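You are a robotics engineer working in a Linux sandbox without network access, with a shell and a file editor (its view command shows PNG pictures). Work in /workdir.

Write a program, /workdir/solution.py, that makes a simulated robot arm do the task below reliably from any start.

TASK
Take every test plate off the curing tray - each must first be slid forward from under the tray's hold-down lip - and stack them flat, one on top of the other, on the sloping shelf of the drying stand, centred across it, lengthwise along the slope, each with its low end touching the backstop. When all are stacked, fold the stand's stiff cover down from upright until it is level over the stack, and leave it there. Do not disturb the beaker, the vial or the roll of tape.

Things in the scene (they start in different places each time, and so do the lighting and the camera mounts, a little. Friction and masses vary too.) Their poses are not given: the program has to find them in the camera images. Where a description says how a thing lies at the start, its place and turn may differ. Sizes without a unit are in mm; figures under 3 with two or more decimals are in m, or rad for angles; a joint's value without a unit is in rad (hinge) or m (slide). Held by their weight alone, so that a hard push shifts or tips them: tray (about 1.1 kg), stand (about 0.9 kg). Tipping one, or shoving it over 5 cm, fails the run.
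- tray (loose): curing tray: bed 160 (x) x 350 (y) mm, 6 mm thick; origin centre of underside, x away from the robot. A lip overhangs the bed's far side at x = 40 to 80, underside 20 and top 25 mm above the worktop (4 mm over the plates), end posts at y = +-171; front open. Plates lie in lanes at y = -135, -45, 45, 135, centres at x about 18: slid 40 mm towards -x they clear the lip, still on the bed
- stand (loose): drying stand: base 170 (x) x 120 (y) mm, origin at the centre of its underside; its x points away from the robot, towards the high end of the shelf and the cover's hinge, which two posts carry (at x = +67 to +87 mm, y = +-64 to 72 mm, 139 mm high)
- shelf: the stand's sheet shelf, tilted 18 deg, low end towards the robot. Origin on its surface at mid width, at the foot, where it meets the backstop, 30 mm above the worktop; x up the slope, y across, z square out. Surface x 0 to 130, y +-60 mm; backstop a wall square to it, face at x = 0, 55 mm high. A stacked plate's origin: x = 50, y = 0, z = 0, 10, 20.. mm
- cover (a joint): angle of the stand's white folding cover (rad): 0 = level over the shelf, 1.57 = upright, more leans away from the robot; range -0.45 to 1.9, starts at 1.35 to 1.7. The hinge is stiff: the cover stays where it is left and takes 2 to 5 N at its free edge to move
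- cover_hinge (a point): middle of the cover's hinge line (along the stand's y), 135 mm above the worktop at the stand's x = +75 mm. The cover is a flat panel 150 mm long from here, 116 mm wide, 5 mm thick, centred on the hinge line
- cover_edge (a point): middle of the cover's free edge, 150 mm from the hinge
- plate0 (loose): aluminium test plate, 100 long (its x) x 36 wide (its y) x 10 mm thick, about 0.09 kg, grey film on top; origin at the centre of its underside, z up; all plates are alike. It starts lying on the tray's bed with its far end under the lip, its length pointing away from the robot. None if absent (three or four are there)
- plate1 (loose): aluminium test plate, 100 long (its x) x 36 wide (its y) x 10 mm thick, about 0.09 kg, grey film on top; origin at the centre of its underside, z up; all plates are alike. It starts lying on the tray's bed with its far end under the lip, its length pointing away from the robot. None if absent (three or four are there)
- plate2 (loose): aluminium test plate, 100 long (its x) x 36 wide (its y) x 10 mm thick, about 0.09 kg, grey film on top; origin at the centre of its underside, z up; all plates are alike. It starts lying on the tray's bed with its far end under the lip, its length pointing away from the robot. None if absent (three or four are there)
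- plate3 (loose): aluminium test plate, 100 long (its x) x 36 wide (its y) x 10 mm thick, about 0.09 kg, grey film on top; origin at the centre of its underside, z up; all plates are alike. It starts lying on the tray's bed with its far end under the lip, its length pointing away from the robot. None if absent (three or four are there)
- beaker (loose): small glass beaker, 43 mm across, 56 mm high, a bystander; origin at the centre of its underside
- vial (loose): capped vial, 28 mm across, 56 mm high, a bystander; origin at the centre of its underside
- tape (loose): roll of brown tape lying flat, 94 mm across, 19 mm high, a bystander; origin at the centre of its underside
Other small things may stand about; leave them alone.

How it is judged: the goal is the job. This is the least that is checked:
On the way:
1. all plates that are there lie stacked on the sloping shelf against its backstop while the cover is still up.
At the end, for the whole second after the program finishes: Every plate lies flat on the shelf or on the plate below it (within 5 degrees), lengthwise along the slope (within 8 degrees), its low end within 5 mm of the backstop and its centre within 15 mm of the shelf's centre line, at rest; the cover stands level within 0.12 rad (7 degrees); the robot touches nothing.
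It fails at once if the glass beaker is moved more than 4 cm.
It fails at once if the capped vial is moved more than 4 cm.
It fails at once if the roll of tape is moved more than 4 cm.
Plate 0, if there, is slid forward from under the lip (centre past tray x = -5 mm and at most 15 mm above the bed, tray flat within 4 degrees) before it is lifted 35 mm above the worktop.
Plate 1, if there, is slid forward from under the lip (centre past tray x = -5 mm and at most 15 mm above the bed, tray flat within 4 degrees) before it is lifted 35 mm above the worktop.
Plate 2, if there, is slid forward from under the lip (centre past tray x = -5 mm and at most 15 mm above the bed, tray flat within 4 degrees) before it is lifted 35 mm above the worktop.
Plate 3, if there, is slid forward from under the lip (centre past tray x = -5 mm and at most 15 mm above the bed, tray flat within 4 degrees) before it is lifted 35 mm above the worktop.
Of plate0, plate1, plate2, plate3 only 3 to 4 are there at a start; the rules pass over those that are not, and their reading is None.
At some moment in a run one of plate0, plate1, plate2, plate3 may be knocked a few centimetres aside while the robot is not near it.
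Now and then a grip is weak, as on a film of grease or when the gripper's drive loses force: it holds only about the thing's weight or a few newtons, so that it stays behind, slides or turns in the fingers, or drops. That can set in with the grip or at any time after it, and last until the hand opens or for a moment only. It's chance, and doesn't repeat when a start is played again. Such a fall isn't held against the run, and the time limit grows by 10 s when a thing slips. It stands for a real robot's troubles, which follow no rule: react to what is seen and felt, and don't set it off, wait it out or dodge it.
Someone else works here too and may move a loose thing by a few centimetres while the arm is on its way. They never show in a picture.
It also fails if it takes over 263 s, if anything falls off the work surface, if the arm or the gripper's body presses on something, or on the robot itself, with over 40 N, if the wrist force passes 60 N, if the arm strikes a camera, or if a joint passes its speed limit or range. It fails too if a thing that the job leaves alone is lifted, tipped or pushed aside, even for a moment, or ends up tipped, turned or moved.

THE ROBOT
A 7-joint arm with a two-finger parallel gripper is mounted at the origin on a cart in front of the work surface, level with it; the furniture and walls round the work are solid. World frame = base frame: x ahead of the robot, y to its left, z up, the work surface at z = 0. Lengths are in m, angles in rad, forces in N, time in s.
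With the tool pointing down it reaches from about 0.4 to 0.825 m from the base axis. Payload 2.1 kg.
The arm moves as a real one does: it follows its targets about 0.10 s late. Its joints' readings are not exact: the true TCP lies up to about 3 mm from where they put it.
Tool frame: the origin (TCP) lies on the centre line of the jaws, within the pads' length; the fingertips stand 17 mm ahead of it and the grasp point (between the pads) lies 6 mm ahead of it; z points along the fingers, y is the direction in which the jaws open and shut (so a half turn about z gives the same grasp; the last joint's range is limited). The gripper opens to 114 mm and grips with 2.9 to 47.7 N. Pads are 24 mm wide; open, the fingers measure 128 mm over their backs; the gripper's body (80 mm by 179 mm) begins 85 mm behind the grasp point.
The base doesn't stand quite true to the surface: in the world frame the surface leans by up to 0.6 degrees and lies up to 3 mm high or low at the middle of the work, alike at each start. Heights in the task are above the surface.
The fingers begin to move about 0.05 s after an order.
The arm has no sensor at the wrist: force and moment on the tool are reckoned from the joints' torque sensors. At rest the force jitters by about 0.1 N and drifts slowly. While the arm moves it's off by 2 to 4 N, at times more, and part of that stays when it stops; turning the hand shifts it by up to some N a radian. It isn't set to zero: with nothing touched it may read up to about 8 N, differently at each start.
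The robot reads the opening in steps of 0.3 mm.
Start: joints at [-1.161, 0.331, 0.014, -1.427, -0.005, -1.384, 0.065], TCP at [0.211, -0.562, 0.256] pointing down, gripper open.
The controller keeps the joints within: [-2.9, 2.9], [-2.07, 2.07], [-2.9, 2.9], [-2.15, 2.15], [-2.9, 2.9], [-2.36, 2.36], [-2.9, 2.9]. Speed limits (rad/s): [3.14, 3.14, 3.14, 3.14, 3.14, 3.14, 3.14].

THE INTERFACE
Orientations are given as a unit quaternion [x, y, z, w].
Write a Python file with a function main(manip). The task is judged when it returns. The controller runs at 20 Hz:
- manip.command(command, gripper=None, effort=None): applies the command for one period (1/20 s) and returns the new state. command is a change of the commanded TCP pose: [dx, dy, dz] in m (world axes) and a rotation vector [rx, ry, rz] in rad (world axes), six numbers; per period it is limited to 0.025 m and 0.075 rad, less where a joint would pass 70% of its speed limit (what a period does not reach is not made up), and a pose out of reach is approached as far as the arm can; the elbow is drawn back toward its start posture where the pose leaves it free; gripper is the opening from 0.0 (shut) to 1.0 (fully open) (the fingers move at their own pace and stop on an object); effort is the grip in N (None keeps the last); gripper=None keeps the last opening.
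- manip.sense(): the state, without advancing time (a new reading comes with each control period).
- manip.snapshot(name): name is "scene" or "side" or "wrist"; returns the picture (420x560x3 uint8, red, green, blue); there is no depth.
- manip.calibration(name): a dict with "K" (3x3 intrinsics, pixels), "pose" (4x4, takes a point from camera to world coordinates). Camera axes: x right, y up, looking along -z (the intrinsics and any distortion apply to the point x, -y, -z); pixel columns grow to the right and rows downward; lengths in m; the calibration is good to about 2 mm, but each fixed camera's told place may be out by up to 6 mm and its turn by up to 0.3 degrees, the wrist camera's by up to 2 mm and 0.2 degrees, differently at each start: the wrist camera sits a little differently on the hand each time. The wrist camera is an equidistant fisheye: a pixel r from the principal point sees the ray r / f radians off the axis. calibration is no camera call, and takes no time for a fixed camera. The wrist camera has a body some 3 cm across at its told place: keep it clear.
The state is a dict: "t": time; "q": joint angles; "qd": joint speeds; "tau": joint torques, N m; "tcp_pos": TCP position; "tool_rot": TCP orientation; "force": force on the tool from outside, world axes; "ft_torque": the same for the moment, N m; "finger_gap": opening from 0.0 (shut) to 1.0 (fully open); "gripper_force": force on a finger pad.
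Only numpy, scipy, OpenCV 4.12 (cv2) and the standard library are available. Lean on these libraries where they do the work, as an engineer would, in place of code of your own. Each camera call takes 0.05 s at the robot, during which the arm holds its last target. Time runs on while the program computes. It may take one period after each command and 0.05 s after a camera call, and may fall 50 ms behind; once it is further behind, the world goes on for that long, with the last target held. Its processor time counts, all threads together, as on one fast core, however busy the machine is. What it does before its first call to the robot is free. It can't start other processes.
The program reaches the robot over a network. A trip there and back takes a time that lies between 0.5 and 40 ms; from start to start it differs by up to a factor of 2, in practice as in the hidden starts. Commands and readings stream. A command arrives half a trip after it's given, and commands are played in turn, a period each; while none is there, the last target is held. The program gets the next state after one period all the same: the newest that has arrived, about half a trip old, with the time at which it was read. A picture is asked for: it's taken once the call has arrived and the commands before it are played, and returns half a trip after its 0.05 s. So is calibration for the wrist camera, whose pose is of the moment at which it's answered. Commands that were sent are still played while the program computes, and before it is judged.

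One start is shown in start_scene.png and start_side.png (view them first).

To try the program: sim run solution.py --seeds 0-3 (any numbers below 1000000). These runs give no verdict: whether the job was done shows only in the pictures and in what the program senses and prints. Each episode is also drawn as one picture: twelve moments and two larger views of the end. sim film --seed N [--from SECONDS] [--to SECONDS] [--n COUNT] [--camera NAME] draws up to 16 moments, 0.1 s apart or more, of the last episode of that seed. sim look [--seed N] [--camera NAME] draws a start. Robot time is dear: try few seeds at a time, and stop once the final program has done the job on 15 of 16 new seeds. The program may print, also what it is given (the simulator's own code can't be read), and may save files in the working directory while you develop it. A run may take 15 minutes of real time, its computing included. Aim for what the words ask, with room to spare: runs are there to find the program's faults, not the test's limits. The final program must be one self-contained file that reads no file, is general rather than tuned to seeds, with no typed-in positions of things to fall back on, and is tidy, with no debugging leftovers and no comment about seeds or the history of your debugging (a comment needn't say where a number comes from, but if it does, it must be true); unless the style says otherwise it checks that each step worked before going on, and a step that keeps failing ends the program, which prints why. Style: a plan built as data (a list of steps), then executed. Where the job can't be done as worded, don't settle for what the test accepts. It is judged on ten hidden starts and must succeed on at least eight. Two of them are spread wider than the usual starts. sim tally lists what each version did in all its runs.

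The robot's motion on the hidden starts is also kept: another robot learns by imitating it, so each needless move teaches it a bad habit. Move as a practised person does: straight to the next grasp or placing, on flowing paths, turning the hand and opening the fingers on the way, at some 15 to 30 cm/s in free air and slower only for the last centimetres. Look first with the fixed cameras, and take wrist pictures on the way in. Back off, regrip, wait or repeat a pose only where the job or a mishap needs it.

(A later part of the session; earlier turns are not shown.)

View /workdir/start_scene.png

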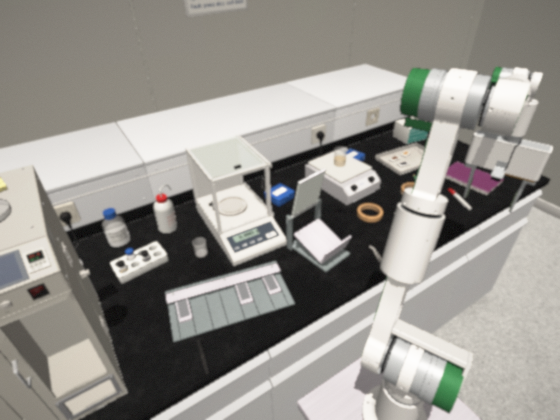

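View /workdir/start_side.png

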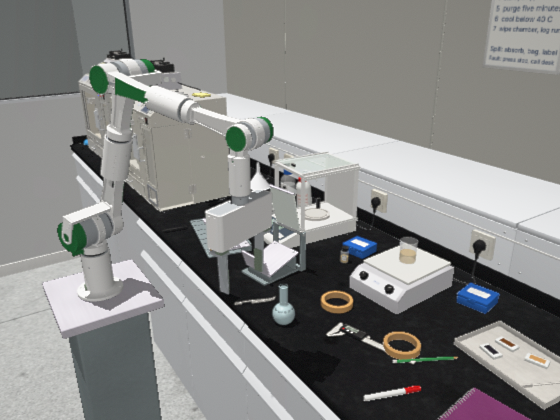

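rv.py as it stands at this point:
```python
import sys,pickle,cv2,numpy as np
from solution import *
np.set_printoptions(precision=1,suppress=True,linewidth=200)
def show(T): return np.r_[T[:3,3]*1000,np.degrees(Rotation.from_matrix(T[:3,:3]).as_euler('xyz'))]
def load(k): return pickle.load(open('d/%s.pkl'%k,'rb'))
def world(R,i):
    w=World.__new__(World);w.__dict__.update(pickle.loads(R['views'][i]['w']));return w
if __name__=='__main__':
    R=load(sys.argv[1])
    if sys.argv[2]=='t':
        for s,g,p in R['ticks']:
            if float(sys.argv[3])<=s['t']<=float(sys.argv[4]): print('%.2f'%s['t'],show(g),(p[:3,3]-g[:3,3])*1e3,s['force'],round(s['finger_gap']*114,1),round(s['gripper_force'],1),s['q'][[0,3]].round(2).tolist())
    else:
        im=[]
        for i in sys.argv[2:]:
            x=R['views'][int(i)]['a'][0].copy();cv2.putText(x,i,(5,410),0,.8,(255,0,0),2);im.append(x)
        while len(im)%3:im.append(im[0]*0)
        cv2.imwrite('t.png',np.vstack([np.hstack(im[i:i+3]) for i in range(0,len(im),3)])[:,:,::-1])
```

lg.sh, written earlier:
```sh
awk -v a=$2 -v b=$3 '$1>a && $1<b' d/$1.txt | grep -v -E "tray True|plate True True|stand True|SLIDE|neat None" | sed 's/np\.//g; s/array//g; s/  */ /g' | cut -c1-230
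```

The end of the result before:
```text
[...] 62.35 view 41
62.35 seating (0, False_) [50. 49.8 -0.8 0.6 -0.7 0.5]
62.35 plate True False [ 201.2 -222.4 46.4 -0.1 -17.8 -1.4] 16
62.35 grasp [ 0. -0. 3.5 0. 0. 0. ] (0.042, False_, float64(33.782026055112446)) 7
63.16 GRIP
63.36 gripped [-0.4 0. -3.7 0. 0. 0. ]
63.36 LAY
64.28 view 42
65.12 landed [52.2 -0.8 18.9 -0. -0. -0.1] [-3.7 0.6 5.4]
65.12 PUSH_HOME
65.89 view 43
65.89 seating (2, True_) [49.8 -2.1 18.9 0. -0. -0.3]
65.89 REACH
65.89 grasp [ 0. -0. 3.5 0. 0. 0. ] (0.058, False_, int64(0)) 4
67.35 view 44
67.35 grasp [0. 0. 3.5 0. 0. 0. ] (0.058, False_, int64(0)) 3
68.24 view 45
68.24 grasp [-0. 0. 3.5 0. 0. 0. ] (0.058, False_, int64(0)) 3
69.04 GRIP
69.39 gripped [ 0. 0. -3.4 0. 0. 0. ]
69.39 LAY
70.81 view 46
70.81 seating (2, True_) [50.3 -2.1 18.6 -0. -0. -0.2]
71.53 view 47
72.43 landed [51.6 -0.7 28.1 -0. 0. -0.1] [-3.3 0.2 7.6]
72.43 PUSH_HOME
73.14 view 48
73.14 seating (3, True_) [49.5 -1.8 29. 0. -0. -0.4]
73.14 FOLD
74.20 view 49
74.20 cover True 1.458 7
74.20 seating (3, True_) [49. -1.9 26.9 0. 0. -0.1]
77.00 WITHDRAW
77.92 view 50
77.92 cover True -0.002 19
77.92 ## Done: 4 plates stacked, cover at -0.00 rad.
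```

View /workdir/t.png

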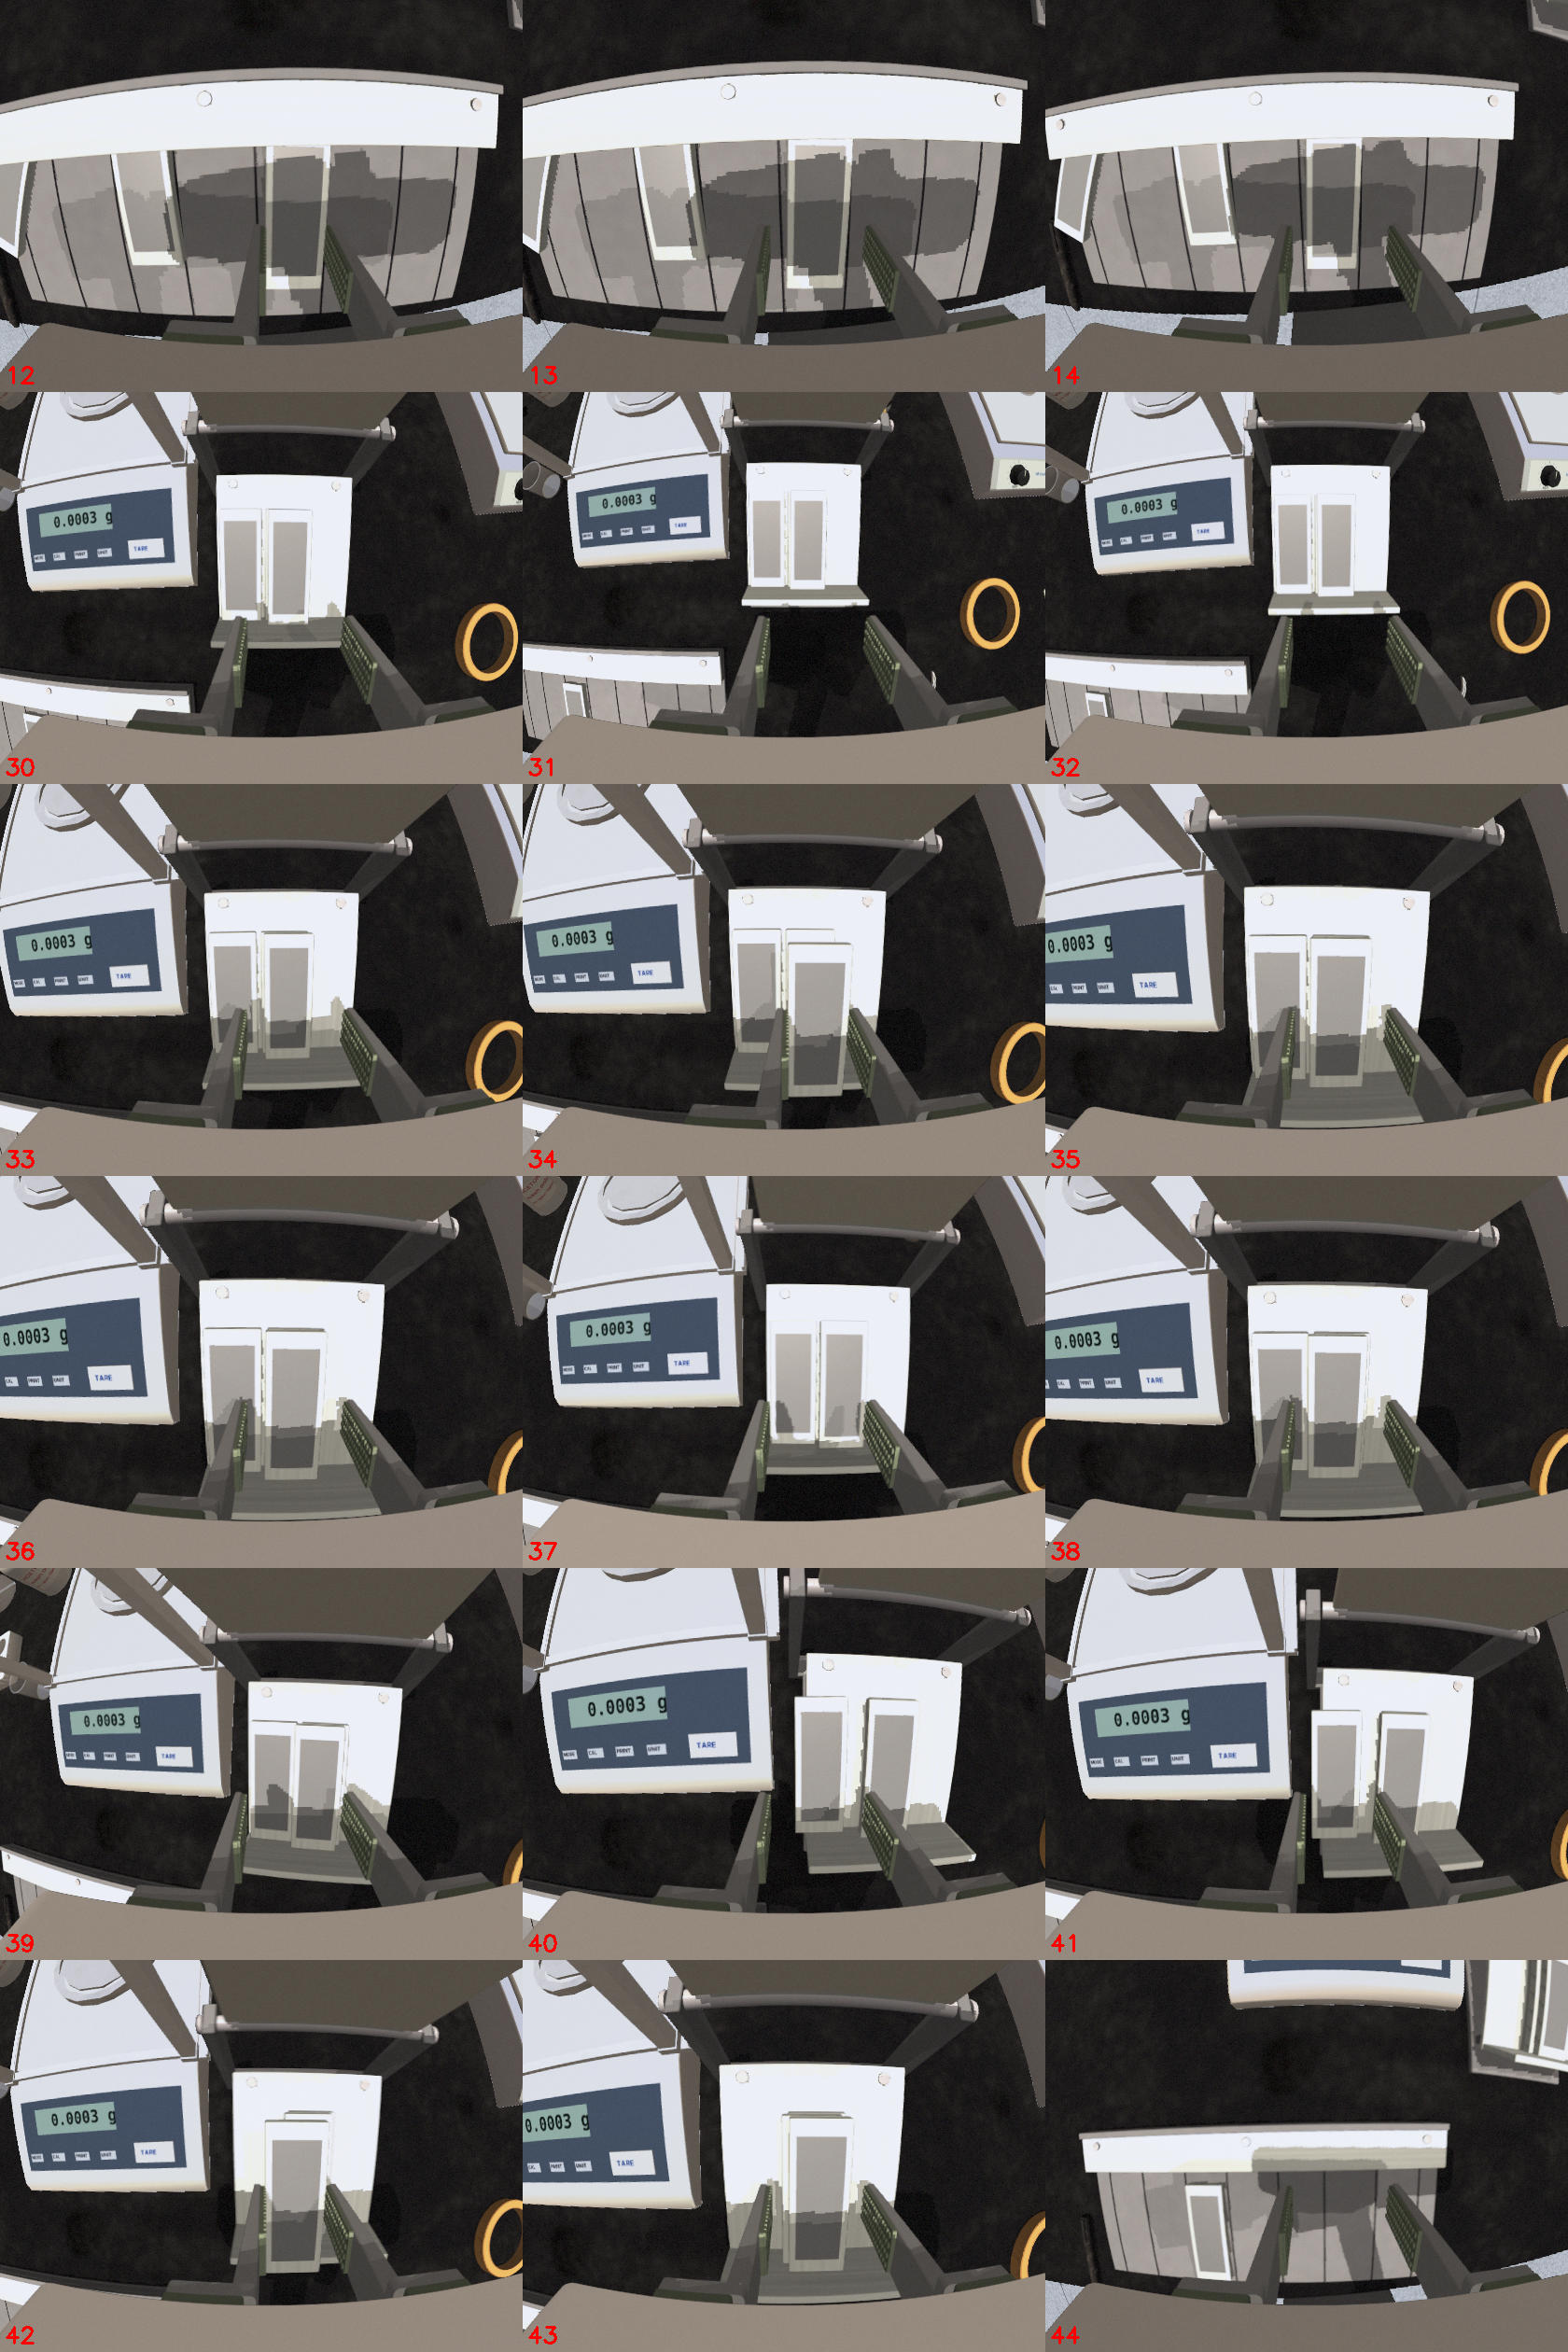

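```bash
cd /workdir; awk '$1<19' d/r2534.txt | grep -E "view|plate|tray" | cut -c1-120; python3 rv.py r2534 2 6 10 11 12 13; python3 - <<'E'
from rv import *
R=load('r2534')
for i in(10,11):
    w=world(R,i);v=View(*R['views'][i]['a']);w.see_tray(v)
    for x in(.018,-.002):
        g=w.tray@frame(x,-.046,.006);e=v.visible(PLATE,g,w.fixtures())
        st=search(v,e,g,span(.012,.002),span(.008,.002),span(.14,.07),1)[0];f=refine(v,PLATE,st,FLAT,w.fixtures())
        print(i,x,in_sight(v,g,w.fixtures()),show(inv(w.tray)@f.pose),round(f.support,2),(f.lines*100).round())
E
```

View /workdir/t.png

```text
0.01 view 0
2.84 view 1
2.84   tray True [424.2  90.3  -1.7   0.   -0.   -2.8] 27
2.84   plate True True [  16.3 -131.8    6.    -0.    -0.     0.8] 12
2.84   plate True True [ 18.1 -47.    6.   -0.   -0.   -1.3] 7
2.84   plate True True [16.6 42.7  6.  -0.  -0.   2.2] 12
2.84   plate True True [ 19.7 134.    6.   -0.   -0.    1.4] 11
3.58 view 2
3.58   tray True [424.1  89.8  -2.5   0.1   0.1  -2.9] 31
3.58   plate True True [  16.  -132.     6.     0.    -0.     0.8] 8
3.58   plate True True [ 18.  -46.9   6.    0.   -0.   -1.4] 11
3.58   plate True True [16.4 43.2  6.  -0.  -0.   2.5] 7
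3.58   plate True True [ 19.7 134.    6.   -0.   -0.    1.4] 0
5.46 view 3
6.42 view 4
6.77 ## 6.8 s, lay: the plate fell from the fingers.
7.23 view 5
7.23   tray True [421.6  89.9  -4.9   0.    0.1  -2.9] 31
7.23   plate True True [ 18.  -46.9   6.    0.   -0.   -1.4] 0
7.23   plate True True [16.4 43.2  6.  -0.  -0.   2.5] 4
7.23   plate True True [ 19.7 134.    6.   -0.   -0.    1.4] 0
8.93 view 6
8.93   tray True [422.   91.4  -4.4   0.    0.1  -2.8] 27
8.93   plate True True [ 18.  -46.9   6.    0.   -0.   -1.4] 4
8.93   plate True True [16.4 43.2  6.  -0.  -0.   2.5] 0
8.93   plate True True [ 19.7 134.    6.   -0.   -0.    1.4] 0
8.93   plate True False [  73.5 -221.5    2.9    1.1    0.5  -17.1] 15
11.00 view 7
11.81 view 8
13.62 view 9
14.83 view 10
14.83   tray True [423.1  88.8  -2.2   0.1  -0.1  -2.8] 27
14.83   plate True False [ -2.2 -45.8   5.4   0.1  -1.8  -2. ] 63
14.83   plate True True [16.4 43.2  6.  -0.  -0.   2.5] 4
14.83   plate True True [ 19.7 134.    6.   -0.   -0.    1.4] 0
15.78 view 11
15.78   tray True [424.7  90.4  -0.4   0.   -0.1  -2.9] 30
15.78   plate True True [ -0.8 -47.1   6.    0.    0.   -1.5] 15
15.78   plate True True [16.4 42.2  6.  -0.  -0.   2.2] 11
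15.78   plate True True [ 17.5 158.7   6.   -0.   -0.  -25.8] 72
17.52 view 12
17.52 ## 17.5 s, slide_out: the plate has slipped in the fingers.
17.93 view 13
17.93   tray True [424.9  91.   -0.4   0.   -0.2  -2.9] 35
17.93   plate True True [ -4.7 -46.7   5.9   0.   -0.   -1.8] 11
17.93   plate True True [16.3 41.8  6.  -0.  -0.   2.1] 11
17.93   plate True True [ 17.5 158.7   6.   -0.   -0.  -25.8] 3
18.52 view 14
18.52   tray True [424.7  90.6  -0.8   0.1  -0.1  -2.9] 31
18.52   plate True True [ -4.6 -46.4   5.9   0.   -0.   -1.8] 12
18.52   plate True True [16.4 42.2  6.  -0.  -0.   2.1] 7
18.52   plate True True [ 17.6 158.7   6.   -0.   -0.  -25.8] 12
10 0.018 True [ 15.8 -46.4   6.   -0.    0.   -1.3] 0.88 [100.  95.   9.   0. 100.  95.   0.   0.]
10 -0.002 False [ -2.7 -46.    6.   -0.   -0.   -1.4] 1.0 [100. 100.   0.  25. 100. 100.   0.   0.]
11 0.018 True [ 18.1 -47.6   5.9   0.   -0.   -1.5] 1.0 [100.  99. 100.   0. 100. 100. 100.   0.]
11 -0.002 True [ -1.3 -47.1   5.9   0.    0.   -1.5] 0.78 [ 79.  75. 100.   0. 100.  79.   9.   0.]
```

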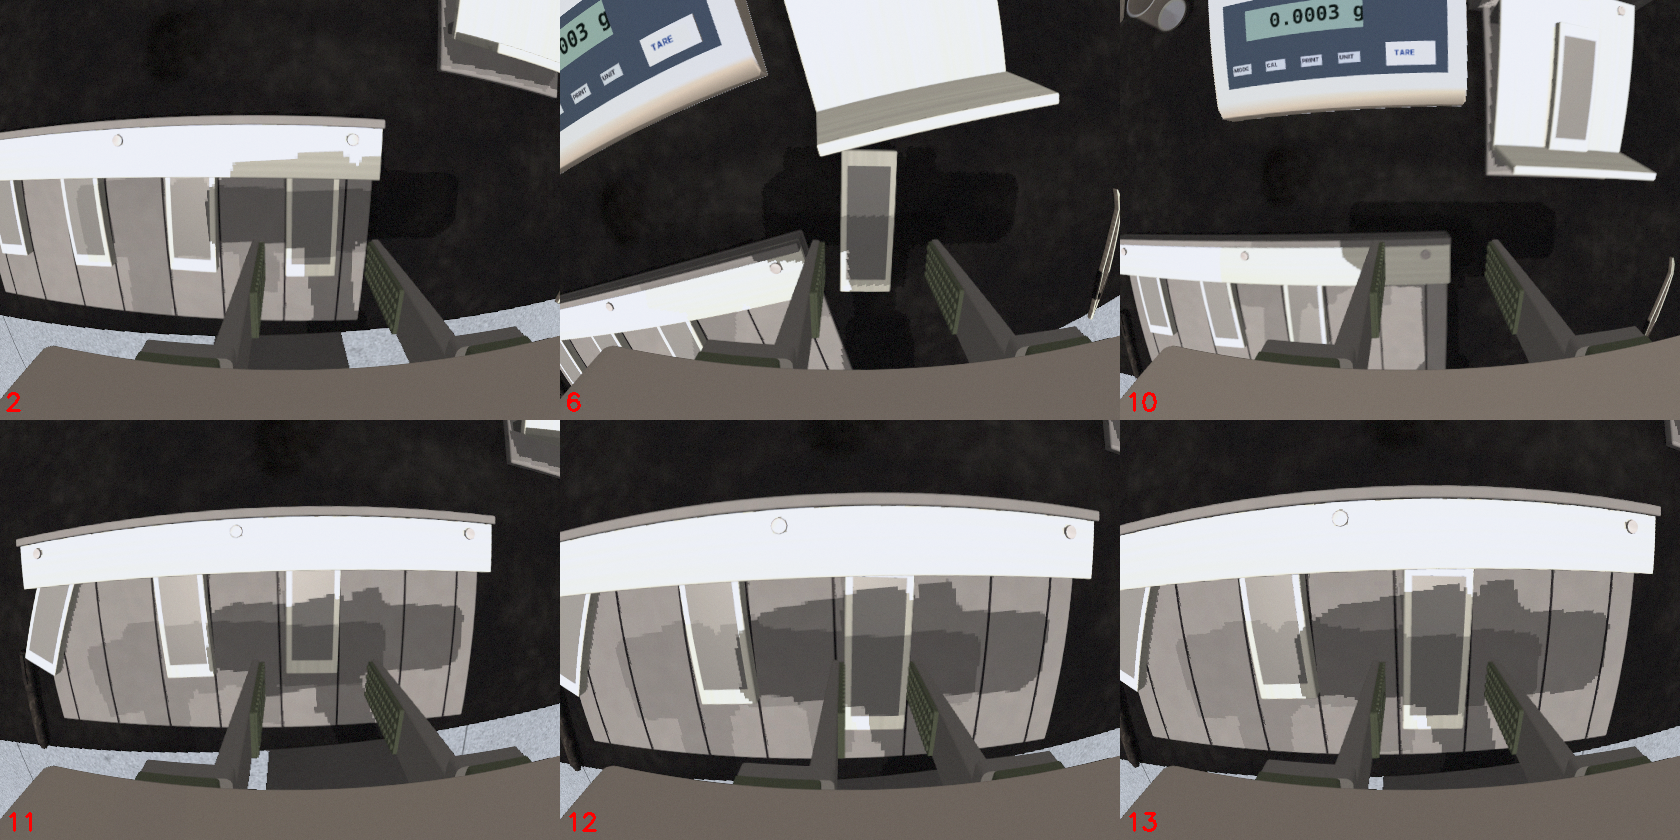

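```bash
cd /workdir && cat -n solution.py | sed -n 1,520p
```

```bash
cd /workdir && cat -n solution.py | sed -n 520,1100p
```

```bash
cd /workdir && cat dev.py rv.py lg.sh inj.py iA.py ed.py; ls; sim tally
```

```text
     1	"""Stack the test plates from the curing tray on the drying stand, then fold its cover level.
     2	
     3	Things are found by fitting their known edges to pictures: roughly with the scene camera,
     4	then finely with the wrist camera on each way in. The job is a list of steps. Each step checks
     5	its result; after a mishap the plates are looked for again and the list is rebuilt.
     6	"""
     7	import copy
     8	import itertools
     9	from collections import Counter, deque
    10	from dataclasses import dataclass, field
    11	from functools import partial
    12	from typing import Callable, NamedTuple
    13	
    14	import cv2
    15	import numpy as np
    16	from scipy.spatial.transform import Rotation
    17	
    18	MM = 1e-3
    19	PERIOD = 0.05
    20	EXPOSURE = 0.025                                    # s, the wrist camera's in dim light
    21	FREE, NEAR, SLOW, CREEP = 0.27, 0.12, 0.045, 0.015  # speeds, m/s
    22	TURN_RATE = 0.9                                     # rad/s
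    23	GRIP, LIGHT_GRIP = 30.0, 4.0                        # N
    24	TRIES = 6                                           # mishaps allowed per plate, and for the cover
    25	
    26	
    27	class Mishap(Exception):
    28	    """A step did not work."""
    29	
    30	
    31	class NoRoom(Mishap):
    32	    """A plate lies too close to something to be gripped."""
    33	
    34	
    35	# ------------------------------------------------------------------ geometry
    36	
    37	def frame(x=0.0, y=0.0, z=0.0, yaw=0.0, rise=0.0):
    38	    """Pose at (x, y, z), turned by yaw, its x axis climbing by rise."""
    39	    cy, sy, cr, sr = np.cos(yaw), np.sin(yaw), np.cos(rise), np.sin(rise)
    40	    return np.array([[cy * cr, -sy, -cy * sr, x], [sy * cr, cy, -sy * sr, y],
    41	                     [sr, 0.0, cr, z], [0.0, 0.0, 0.0, 1.0]])
    42	
    43	
    44	def inv(pose):
    45	    out = np.eye(4)
    46	    out[:3, :3] = pose[:3, :3].T
    47	    out[:3, 3] = -pose[:3, 3] @ pose[:3, :3]
    48	    return out
    49	
    50	
    51	def apply(pose, points):
    52	    return np.asarray(points) @ pose[:3, :3].T + pose[:3, 3]
    53	
    54	
    55	def rotmat(rotvec):
    56	    return cv2.Rodrigues(np.asarray(rotvec, float))[0]
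    57	
    58	
    59	def turn_between(a, b):
    60	    """Rotation vector, in world axes, that takes pose a to pose b."""
    61	    return Rotation.from_matrix(b[:3, :3] @ a[:3, :3].T).as_rotvec()
    62	
    63	
    64	def blend(a, b, share):
    65	    out = np.eye(4)
    66	    out[:3, :3] = rotmat(turn_between(a, b) * share) @ a[:3, :3]
    67	    out[:3, 3] = a[:3, 3] + (b[:3, 3] - a[:3, 3]) * share
    68	    return out
    69	
    70	
    71	def yaw_of(pose):
    72	    return np.arctan2(pose[1, 0], pose[0, 0])
    73	
    74	
    75	def tilt_of(pose):
    76	    return np.arccos(np.clip(pose[2, 2], -1, 1))
    77	
    78	
    79	def distance(a, b):
    80	    return np.linalg.norm(a[:3, 3] - b[:3, 3])
    81	
    82	
    83	def box(x, y, z, pose=np.eye(4)):
    84	    """A solid, (pose of its centre, half sizes), from its extents in mm."""
    85	    span = np.array([x, y, z]) * MM
    86	    return pose @ frame(*span.mean(1)), (span[:, 1] - span[:, 0]) / 2
    87	
    88	
    89	def placed(pose, boxes):
    90	    return [(pose @ centre, half) for centre, half in boxes]
    91	
    92	
    93	# ------------------------------------------------------- shapes of the things
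    94	
    95	SLOPE = np.radians(18)
    96	SHELF = frame(-60 * MM, 0, 30 * MM, rise=SLOPE)     # in the stand's frame
    97	HINGE = frame(75 * MM, 0, 135 * MM)                 # in the stand's frame
    98	LENGTH, WIDTH, THICK = 100 * MM, 36 * MM, 10 * MM   # of a plate
    99	BED, LIP_X = 6 * MM, 40 * MM                        # in the tray's frame
   100	LANES = [frame(18 * MM, y * MM, BED) for y in (-135, -45, 45, 135)]
   101	COVER_LENGTH = 150 * MM
   102	
   103	
   104	@dataclass
   105	class Shape:
   106	    """What a thing looks like: its solids' outlines or, if it has any, lines on it.
   107	
   108	    A line is (start, end, direction of its brighter side), in mm.
   109	    """
   110	    solids: list
   111	    lines: list = field(default_factory=list)
   112	    spacing: float = 10 * MM
   113	    lighter: bool = True    # it is known which side of each edge is brighter
   114	
   115	
   116	def rectangle(x, y, z, outward):
   117	    """Two long lines, then two short ones; brighter outside (1) or inside (-1)."""
   118	    return ([((-x, s * y, z), (x, s * y, z), (0, s * outward, 0)) for s in (-1, 1)]
   119	            + [((s * x, -y, z), (s * x, y, z), (s * outward, 0, 0)) for s in (-1, 1)])
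   120	
   121	
   122	TRAY = Shape([box((-80, 80), (-175, 175), (0, 6)),
   123	              box((40, 80), (-175, 175), (20, 25)),
   124	              box((76, 80), (-175, 175), (0, 25))], spacing=14 * MM)
   125	STAND = Shape([box((0, 130), (-60, 60), (-2, 0), SHELF),
   126	               box((-5, 0), (-60, 60), (-2, 55), SHELF),
   127	               box((-85, 87), (-60, 60), (0, 6)),
   128	               box((67, 87), (64, 72), (0, 139)),
   129	               box((67, 87), (-72, -64), (0, 139))])
   130	COVER = Shape([box((-150, -8), (-58, 58), (-2.5, 2.5))], lighter=False)
   131	PLATE = Shape([box((-50, 50), (-18, 18), (0, 10))],     # lines: the film's border, then the rim
   132	              rectangle(40, 14, 10, 1) + rectangle(50, 18, 10, -1), spacing=4 * MM)
   133	PLATE_CORNERS = np.array(list(itertools.product((-LENGTH / 2, LENGTH / 2), (-WIDTH / 2, WIDTH / 2), (0.0,))))
   134	LIP_POSTS = [box((40, 80), (167, 175), (0, 20)), box((40, 80), (-175, -167), (0, 20))]
   135	
   136	
   137	def cover_pose(stand, angle):
   138	    return stand @ HINGE @ frame(rise=-angle)
   139	
   140	
   141	# -------------------------------------------------------------------- vision
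   142	
   143	@dataclass
   144	class Edges:
   145	    """Points on a shape's edges, in its own frame."""
   146	    point: np.ndarray
   147	    along: np.ndarray
   148	    bright: np.ndarray      # direction of the brighter side
   149	    line: np.ndarray        # index of the drawn line, -1 on an outline
   150	
   151	    def __getitem__(self, keep):
   152	        return Edges(self.point[keep], self.along[keep], self.bright[keep], self.line[keep])
   153	
   154	    def __len__(self):
   155	        return len(self.point)
   156	
   157	
   158	def hidden(points, eye, solids):
   159	    """Which of the points have a solid between them and the eye."""
   160	    out = np.zeros(len(points), bool)
   161	    for centre, half in solids:
   162	        local = inv(centre)
   163	        start = apply(local, points)
   164	        ray = apply(local, eye) - start + 1e-12
   165	        half = half - 0.3 * MM
   166	        a, b = (-half - start) / ray, (half - start) / ray
   167	        enter, leave = np.minimum(a, b).max(1), np.maximum(a, b).min(1)
   168	        out |= (enter < leave) & (leave > 0) & (enter < 1)
   169	    return out
   170	
   171	
   172	def edges_from(shape, eye):
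   173	    """The outlines and lines of a shape that show from an eye given in its frame."""
   174	    segments = [(np.array(a) * MM, np.array(b) * MM, np.array(side, float), i)
   175	                for i, (a, b, side) in enumerate(shape.lines)]
   176	    for centre, half in [] if shape.lines else shape.solids:
   177	        seen_from = apply(inv(centre), eye)
   178	        axes = centre[:3, :3].T
   179	        for k in range(3):
   180	            i, j = (k + 1) % 3, (k + 2) % 3
   181	            for si, sj in ((1, 1), (1, -1), (-1, 1), (-1, -1)):
   182	                if (si * seen_from[i] > half[i]) != (sj * seen_from[j] > half[j]):
   183	                    mid = centre[:3, 3] + si * half[i] * axes[i] + sj * half[j] * axes[j]
   184	                    segments.append((mid - half[k] * axes[k], mid + half[k] * axes[k],
   185	                                     -si * axes[i] - sj * axes[j], -1))
   186	    rows = []
   187	    for a, b, side, line in segments:
   188	        length = np.linalg.norm(b - a)
   189	        n = int(length / shape.spacing)
   190	        share = (np.arange(n)[:, None] + 0.5) / max(n, 1)
   191	        rows.append(np.c_[a + share * (b - a), np.tile(np.r_[(b - a) / length, side, line], (n, 1))])
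   192	    rows = np.vstack(rows)
   193	    edges = Edges(rows[:, :3], rows[:, 3:6], rows[:, 6:9], rows[:, 9].astype(int))
   194	    return edges[~hidden(edges.point, eye, shape.solids)]
   195	
   196	
   197	class View:
   198	    """A picture with its camera. Contrast is taken relative to brightness, so shade leaves it unchanged."""
   199	
   200	    SECTORS = 16
   201	
   202	    def __init__(self, image, intrinsics, pose, fisheye=False, blockers=(), swept=None):
   203	        self.K, self.pose, self.fisheye, self.blockers = intrinsics, pose, fisheye, list(blockers)
   204	        self.swept = pose if swept is None else swept   # where the camera gets to in a long exposure
   205	        self.eye = pose[:3, 3]
   206	        grey = cv2.cvtColor(image, cv2.COLOR_RGB2GRAY).astype(np.float32)
   207	        self.light = cv2.GaussianBlur(grey, (0, 0), 0.7) + 25
   208	        self.strong = 0.06 if fisheye else 0.04     # brightness slope per pixel of a clear edge
   209	        self._sectors = None
   210	
   211	    def pixels(self, local):
   212	        """Pixels of points given in camera coordinates."""
   213	        x, y, depth = local[..., 0], -local[..., 1], -local[..., 2]
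   214	        if self.fisheye:
   215	            radius = np.sqrt(x * x + y * y) + 1e-9
   216	            scale = np.arctan2(radius, depth) / radius
   217	        else:
   218	            scale = 1 / np.maximum(depth, 1e-3)
   219	        K = self.K.astype(local.dtype)
   220	        return np.stack([K[0, 2] + K[0, 0] * x * scale, K[1, 2] + K[1, 1] * y * scale], -1)
   221	
   222	    def project(self, pose, points):
   223	        return self.pixels(apply(inv(self.pose) @ pose, points))
   224	
   225	    def normals(self, pose, edges):
   226	        """Pixels of the edge points, and unit normals towards the brighter side."""
   227	        uv = self.project(pose, edges.point)
   228	        along = self.project(pose, edges.point + MM * edges.along) - uv
   229	        side = self.project(pose, edges.point + MM * edges.bright) - uv
   230	        normal = along[:, ::-1] * (1, -1) / (np.linalg.norm(along, axis=1, keepdims=True) + 1e-9)
   231	        return uv, normal * np.where((normal * side).sum(1) < 0, -1, 1)[:, None]
   232	
   233	    def smear(self, pose, edges):
   234	        """How many pixels motion may have blurred each edge by."""
   235	        uv, normal = self.normals(pose, edges)
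   236	        return np.abs(((self.pixels(apply(inv(self.swept) @ pose, edges.point)) - uv) * normal).sum(1))
   237	
   238	    def riding(self):
   239	        """The view of things that move with the camera."""
   240	        view = copy.copy(self)
   241	        view.swept = self.pose
   242	        return view
   243	
   244	    def visible(self, shape, pose, others=()):
   245	        edges = edges_from(shape, apply(inv(pose), self.eye))
   246	        uv = self.project(pose, edges.point)
   247	        inside = ((uv > 3) & (uv < np.array(self.light.shape[::-1]) - 4)).all(1)
   248	        return edges[inside & ~hidden(apply(pose, edges.point), self.eye, self.blockers + list(others))]
   249	
   250	    def steps(self, uv, normal, reach, signed, loose):
   251	        """Offset along each normal of the likeliest brightness step, and its clearness from 0 to 1.
   252	
   253	        loose is, for each point, how many pixels further off a blurred step may lie.
   254	        """
   255	        widest = reach + np.ceil(loose.max())
   256	        offsets = np.arange(-widest - 1, widest + 1.01, 0.5)
   257	        grid = (uv[:, None] + normal[:, None] * offsets[:, None]).astype(np.float32)
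   258	        across = (normal[:, None, ::-1] * (1, -1)).astype(np.float32)
   259	        profile = sum(cv2.remap(self.light, grid + k * across, None, cv2.INTER_LINEAR,
   260	                                borderMode=cv2.BORDER_REPLICATE) for k in (-1, 0, 1)) / 3
   261	        slope = profile[:, 2:] - profile[:, :-2]
   262	        slope = slope if signed else np.abs(slope)
   263	        before, mid, after = slope[:, :-2], slope[:, 1:-1], slope[:, 2:]
   264	        offsets = offsets[2:-2]
   265	        away = np.abs(offsets) / (reach + loose[:, None])
   266	        clear = np.clip(mid / profile[:, 2:-2] * (1 + loose[:, None] / 3) / self.strong, 0, 1)
   267	        clear *= (mid >= before) & (mid >= after) & (away <= 1)
   268	        best = (clear * (1 - 0.5 * away)).argmax(1)
   269	        pick = np.arange(len(uv)), best
   270	        bend = np.minimum(before[pick] - 2 * mid[pick] + after[pick], -1e-6)
   271	        shift = np.clip(0.25 * (before[pick] - after[pick]) / bend, -0.25, 0.25)
   272	        return offsets[best] + shift, clear[pick]
   273	
   274	    def sectors(self):
   275	        """Half-size maps of edge clearness near each pixel, one per direction."""
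   276	        if self._sectors is None:
   277	            gx = cv2.Sobel(self.light, cv2.CV_32F, 1, 0, scale=1 / 8)
   278	            gy = cv2.Sobel(self.light, cv2.CV_32F, 0, 1, scale=1 / 8)
   279	            size, angle = cv2.cartToPolar(gx, gy)
   280	            clear = (np.clip(size / self.light / self.strong - 0.25, 0, 1) * 255).astype(np.uint8)
   281	            sector = (angle * (self.SECTORS / 2 / np.pi)).astype(np.uint8) % self.SECTORS
   282	            spread = np.ones((4, 4) if self.fisheye else (2, 2), np.uint8)
   283	            maps = np.array([cv2.dilate(clear * (sector == k), spread)[::2, ::2] for k in range(self.SECTORS)])
   284	            maps = np.maximum(maps, np.roll(maps, 1, 0))
   285	            maps[:, [0, -1]] = maps[:, :, [0, -1]] = 0
   286	            self._sectors = maps
   287	        return self._sectors
   288	
   289	
   290	@dataclass
   291	class Fit:
   292	    pose: np.ndarray
   293	    support: float      # share of the visible edge points that the picture confirms
   294	    count: int          # number of visible edge points
   295	    lines: np.ndarray   # that share for each line, 0 where the line is hidden
   296	
   297	
   298	def refine(view, shape, pose, slack, others=(), reaches=(4, 3, 2, 1.5)):
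   299	    """Move a pose until the shape's edges lie on the picture's.
   300	
   301	    slack is how far the pose may be out, along and about its own three axes.
   302	    """
   303	    prior = pose
   304	    weight = 1 / np.asarray(slack) ** 2
   305	    edges = view.visible(shape, pose, others)
   306	    if len(edges) < 8:
   307	        return Fit(pose, 0.0, len(edges), np.zeros(len(shape.lines)))
   308	    motions = np.concatenate([np.broadcast_to(np.eye(3)[:, None], (3, len(edges), 3)),
   309	                              np.cross(np.eye(3)[:, None], edges.point[None])])
   310	    loose = 0.3 * view.smear(pose, edges)
   311	    for reach in reaches:
   312	        uv, normal = view.normals(pose, edges)
   313	        offset, clear = view.steps(uv, normal, reach, shape.lighter, loose)
   314	        jacobian = (((view.project(pose, edges.point + 1e-5 * motions) - uv) * normal).sum(2) / 1e-5).T
   315	        away = inv(pose) @ prior
   316	        pull = np.r_[away[:3, 3], turn_between(np.eye(4), away)]
   317	        step = np.zeros(6)
   318	        for scale in (reach, reach / 2, reach / 3):
   319	            w = (clear / (1 + loose / 2) / (1 + ((offset - jacobian @ step) / (scale + 2 * loose)) ** 2)) ** 2
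   320	            step = np.linalg.solve(jacobian.T * w @ jacobian + np.diag(weight),
   321	                                   jacobian.T @ (w * offset) + weight * pull)
   322	        move = frame(*step[:3])
   323	        move[:3, :3] = rotmat(step[3:])
   324	        pose = pose @ move
   325	    agree = clear * (np.abs(offset - jacobian @ step) < 1 + loose)
   326	    lines = np.array([agree[edges.line == i].sum() / max(4, (edges.line == i).sum()) for i in range(len(shape.lines))])
   327	    return Fit(pose, float(agree.mean()), len(edges), lines)
   328	
   329	
   330	def search(view, edges, centre, xs, ys, yaws, keep):
   331	    """The best-matching poses on a grid of shifts and turns in the plane of a pose."""
   332	    maps = view.sectors()
   333	    camera = (inv(view.pose) @ centre).astype(np.float32)
   334	    shifts = np.stack(np.meshgrid(xs, ys, [0.0]), -1).reshape(-1, 3).astype(np.float32)
   335	    moved = shifts @ camera[:3, :3].T
   336	    order = np.random.default_rng(0).permutation(len(edges))
   337	    edges, few = edges[order], 16
   338	    found = []
   339	    for yaw in yaws:
   340	        turned = centre @ frame(yaw=yaw)
   341	        points = apply(inv(view.pose) @ turned, edges.point).astype(np.float32)
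   342	        normal = view.normals(turned, edges)[1]
   343	        sector = np.round(np.arctan2(normal[:, 1], normal[:, 0]) * view.SECTORS / 2 / np.pi).astype(int) % view.SECTORS
   344	
   345	        def match(cells, part):
   346	            uv = (view.pixels(moved[cells, None] + points[part]) / 2 + 0.5).astype(np.int32)
   347	            return maps[sector[part], uv[..., 1].clip(0, maps.shape[1] - 1),
   348	                        uv[..., 0].clip(0, maps.shape[2] - 1)].mean(1)
   349	
   350	        cells = np.argsort(-match(slice(None), slice(few)))[:max(40 * keep, len(shifts) // 25)]
   351	        score = match(cells, slice(None))
   352	        found += [(score[i], shifts[cells[i]], yaw) for i in np.argsort(-score)[:10 * keep]]
   353	    best = []
   354	    for _, shift, yaw in sorted(found, key=lambda entry: -entry[0]):
   355	        pose = centre @ frame(*shift, yaw=yaw)
   356	        if all(distance(pose, other) > 15 * MM for other in best):
   357	            best.append(pose)
   358	            if len(best) == keep:
   359	                break
   360	    return best
   361	
   362	
   363	def span(half, step):
   364	    return np.arange(-round(half / step), round(half / step) + 1) * step
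   365	
   366	
   367	def steadied(pose, level):
   368	    """The pose, keeping its place and heading, laid into the plane of another."""
   369	    local = inv(level) @ pose
   370	    return level @ frame(local[0, 3], local[1, 3], yaw=yaw_of(local))
   371	
   372	
   373	def find_anywhere(view, shape):
   374	    """The best fit of a thing standing on the worktop within the arm's reach."""
   375	    fits = []
   376	    for side in (-0.25, 0.25):
   377	        centre = frame(0.6, side)
   378	        for pose in search(view, view.visible(shape, centre), centre, span(0.25, 6 * MM),
   379	                           span(0.26, 6 * MM), span(0.66, 0.06), keep=4):
   380	            fits.append(refine(view, shape, pose, (0.02, 0.02, 0.001, 0.002, 0.002, 0.1), reaches=(3, 2, 1.5)))
   381	    return max(fits, key=lambda fit: fit.support)
   382	
   383	
   384	def follow_fixture(view, shape, pose, others):
   385	    """Where the tray or stand is now, moved or not; None if the picture does not tell."""
   386	    slack = (0.01, 0.01, 0.003, 0.005, 0.005, 0.05)
   387	    pose = frame(*pose[:2, 3], np.clip(pose[2, 3], -4 * MM, 4 * MM), yaw_of(pose))
   388	    edges = view.visible(shape, pose, others)
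   389	    if len(edges) < 40:
   390	        return None
   391	    fit = refine(view, shape, pose, slack, others)
   392	    for start in search(view, edges, pose, span(0.064, 4 * MM), span(0.064, 4 * MM), span(0.28, 0.04), keep=2):
   393	        moved = refine(view, shape, start, slack, others)
   394	        if moved.support > fit.support + 0.05 and moved.count >= 40:
   395	            fit = moved
   396	    return fit.pose if fit.support > 0.4 else None
   397	
   398	
   399	def is_plate(fit):
   400	    """Both sides of the film and at least one of its ends were seen."""
   401	    return fit.count >= 30 and fit.lines[:2].min() > 0.55 and fit.lines[2:4].max() > 0.55 and fit.support > 0.45
   402	
   403	
   404	def plate_score(fit):
   405	    return fit.lines[:4].mean() + fit.support
   406	
   407	
   408	FLAT = (0.01, 0.01, 0.3 * MM, 0.002, 0.002, 0.1)    # slack of a plate on a known surface
   409	ON_SHELF = (0.01, 0.01, 0.02, 0.003, 0.003, 0.1)    # of one lying square on the shelf, at any level
   410	IN_HAND = (0.01, 0.003, 0.005, 0.01, 0.15, 0.02)    # of one between the fingers
   411	UNKNOWN = (0.02, 0.02, 0.02, 0.25, 0.25, 0.2)       # and of one that may lie anyhow
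   412	
   413	
   414	def plates_near(view, pose, reach, turn, slack, others, keep=1):
   415	    """Fits of the plates that lie about a pose, best first."""
   416	    edges = view.visible(PLATE, pose, others) if turn < 1 else edges_from(PLATE, (0, 0, 1))
   417	    if len(edges) < 30:
   418	        return []
   419	    step = 2 * MM if max(reach) < 0.02 else 3 * MM
   420	    starts = search(view, edges, pose, span(reach[0], step), span(reach[1], step), span(turn, 0.07), keep)
   421	    fits = [refine(view, PLATE, start, slack, others) for start in starts]
   422	    if slack is UNKNOWN:
   423	        fits = [refine(view, PLATE, fit.pose, slack, others) for fit in fits]
   424	    return sorted(filter(is_plate, fits), key=plate_score, reverse=True)
   425	
   426	
   427	def in_sight(view, pose, others):
   428	    """Whether enough of a plate at this pose would show to recognise it."""
   429	    counts = np.bincount(view.visible(PLATE, pose, others).line, minlength=8)
   430	    return counts[:2].min() >= 9 and counts[2:4].max() >= 4
   431	
   432	
   433	def overlaps(view, pose, poses):
   434	    """Whether a plate at the pose would lie on one of the others in the picture."""
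   435	    middle = apply(pose, [(0, 0, THICK)])
   436	    beyond = middle + 0.5 * (middle - view.eye)
   437	    return hidden(beyond, view.eye, [box((-55, 55), (-16, 16), (8, 12), other) for other in poses])[0]
   438	
   439	
   440	def cover_angle(view, stand, angles):
   441	    """The cover's likeliest angle among the given ones, refined; None if it does not show."""
   442	    fits = [refine(view, COVER, cover_pose(stand, angle), (1e-3, 1e-3, 1e-3, 1e-3, 0.1, 1e-3), reaches=(4, 2, 1.5))
   443	            for angle in angles]
   444	    fit = max(fits, key=lambda fit: fit.support * fit.count)
   445	    if fit.support < 0.45 or fit.count < 12:
   446	        return None
   447	    local = inv(stand) @ fit.pose
   448	    return np.arctan2(-local[2, 0], local[0, 0])
   449	
   450	
   451	# ----------------------------------------------------------------------- arm
   452	
   453	# The hand's frame lies between the fingertips, x towards the wrist camera, z up the fingers.
   454	HAND = frame(z=17 * MM) @ np.diag([1.0, -1.0, -1.0, 1.0])    # in the tool's frame
   455	FULL_OPENING, PAD_HALF = 114 * MM, 12 * MM
   456	SHOULDER, WRIST = np.array([0, 0, 0.214]), np.array([0, 0, 0.340])  # in the world's and the hand's frame
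   457	START_TCP = (0.211, -0.562, 0.256)  # the controller's target before the first command
   458	FOLDED = 0.45       # shoulder-to-wrist distance below which the elbow must swing aside
   459	
   460	
   461	class Way(NamedTuple):
   462	    """A pose on a path, the speed to it, and what to do in passing it."""
   463	    pose: np.ndarray
   464	    speed: float
   465	    look: Callable = None
   466	    opening: float = None
   467	
   468	
   469	class Arm:
   470	    def __init__(self, manip):
   471	        self.manip = manip
   472	        wrist = manip.calibration("wrist")
   473	        self.state = manip.sense()
   474	        self.intrinsics, self.mount = wrist["K"], inv(self.pose) @ wrist["pose"]
   475	        self.goal = frame(*(START_TCP - self.state["tcp_pos"])) @ self.pose
   476	        self.trip = np.inf      # shortest time seen from asking for a picture to its taking
   477	        self.goals = deque([(self.state["t"], self.goal)], maxlen=8)
   478	        self.forces = deque([self.state["force"]] * 8, maxlen=60)
   479	        self.opening, self.effort = FULL_OPENING, GRIP
   480	
   481	    @property
   482	    def pose(self):
   483	        tool = frame(*self.state["tcp_pos"])
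   484	        tool[:3, :3] = Rotation.from_quat(self.state["tool_rot"]).as_matrix()
   485	        return tool @ HAND
   486	
   487	    @property
   488	    def gap(self):
   489	        return self.state["finger_gap"] * FULL_OPENING
   490	
   491	    @property
   492	    def has_plate(self):
   493	        return WIDTH - 3 * MM < self.gap < WIDTH + 5 * MM
   494	
   495	    @property
   496	    def felt(self):
   497	        """The force on the hand beyond its recent level."""
   498	        return self.state["force"] - np.mean(list(self.forces)[-8:-3], axis=0)
   499	
   500	    def send(self, goal, correction=0.0):
   501	        """One control period towards a hand pose."""
   502	        old, new = self.goal @ inv(HAND), goal @ inv(HAND)
   503	        change = np.r_[new[:3, 3] - old[:3, 3], turn_between(old, new)] - correction
   504	        self.state = self.manip.command(change, gripper=self.opening / FULL_OPENING, effort=self.effort)
   505	        self.goal = goal
   506	        self.goals.append((self.state["t"], goal))
   507	        self.forces.append(self.state["force"])
   508	
   509	    def hold(self, periods):
   510	        for _ in range(periods):
   511	            self.send(self.goal)
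   512	
   513	    def halt(self):
   514	        """Stop where the hand is, instead of where it was heading."""
   515	        self.send(blend(self.goal, self.pose, min(1.0, 15 * MM / (distance(self.goal, self.pose) + 1e-9))))
   516	
   517	    def rest(self):
   518	        """Let the hand come to rest, and take that pose as the goal."""
   519	        self.hold(6)
   520	        self.goal = self.pose
```

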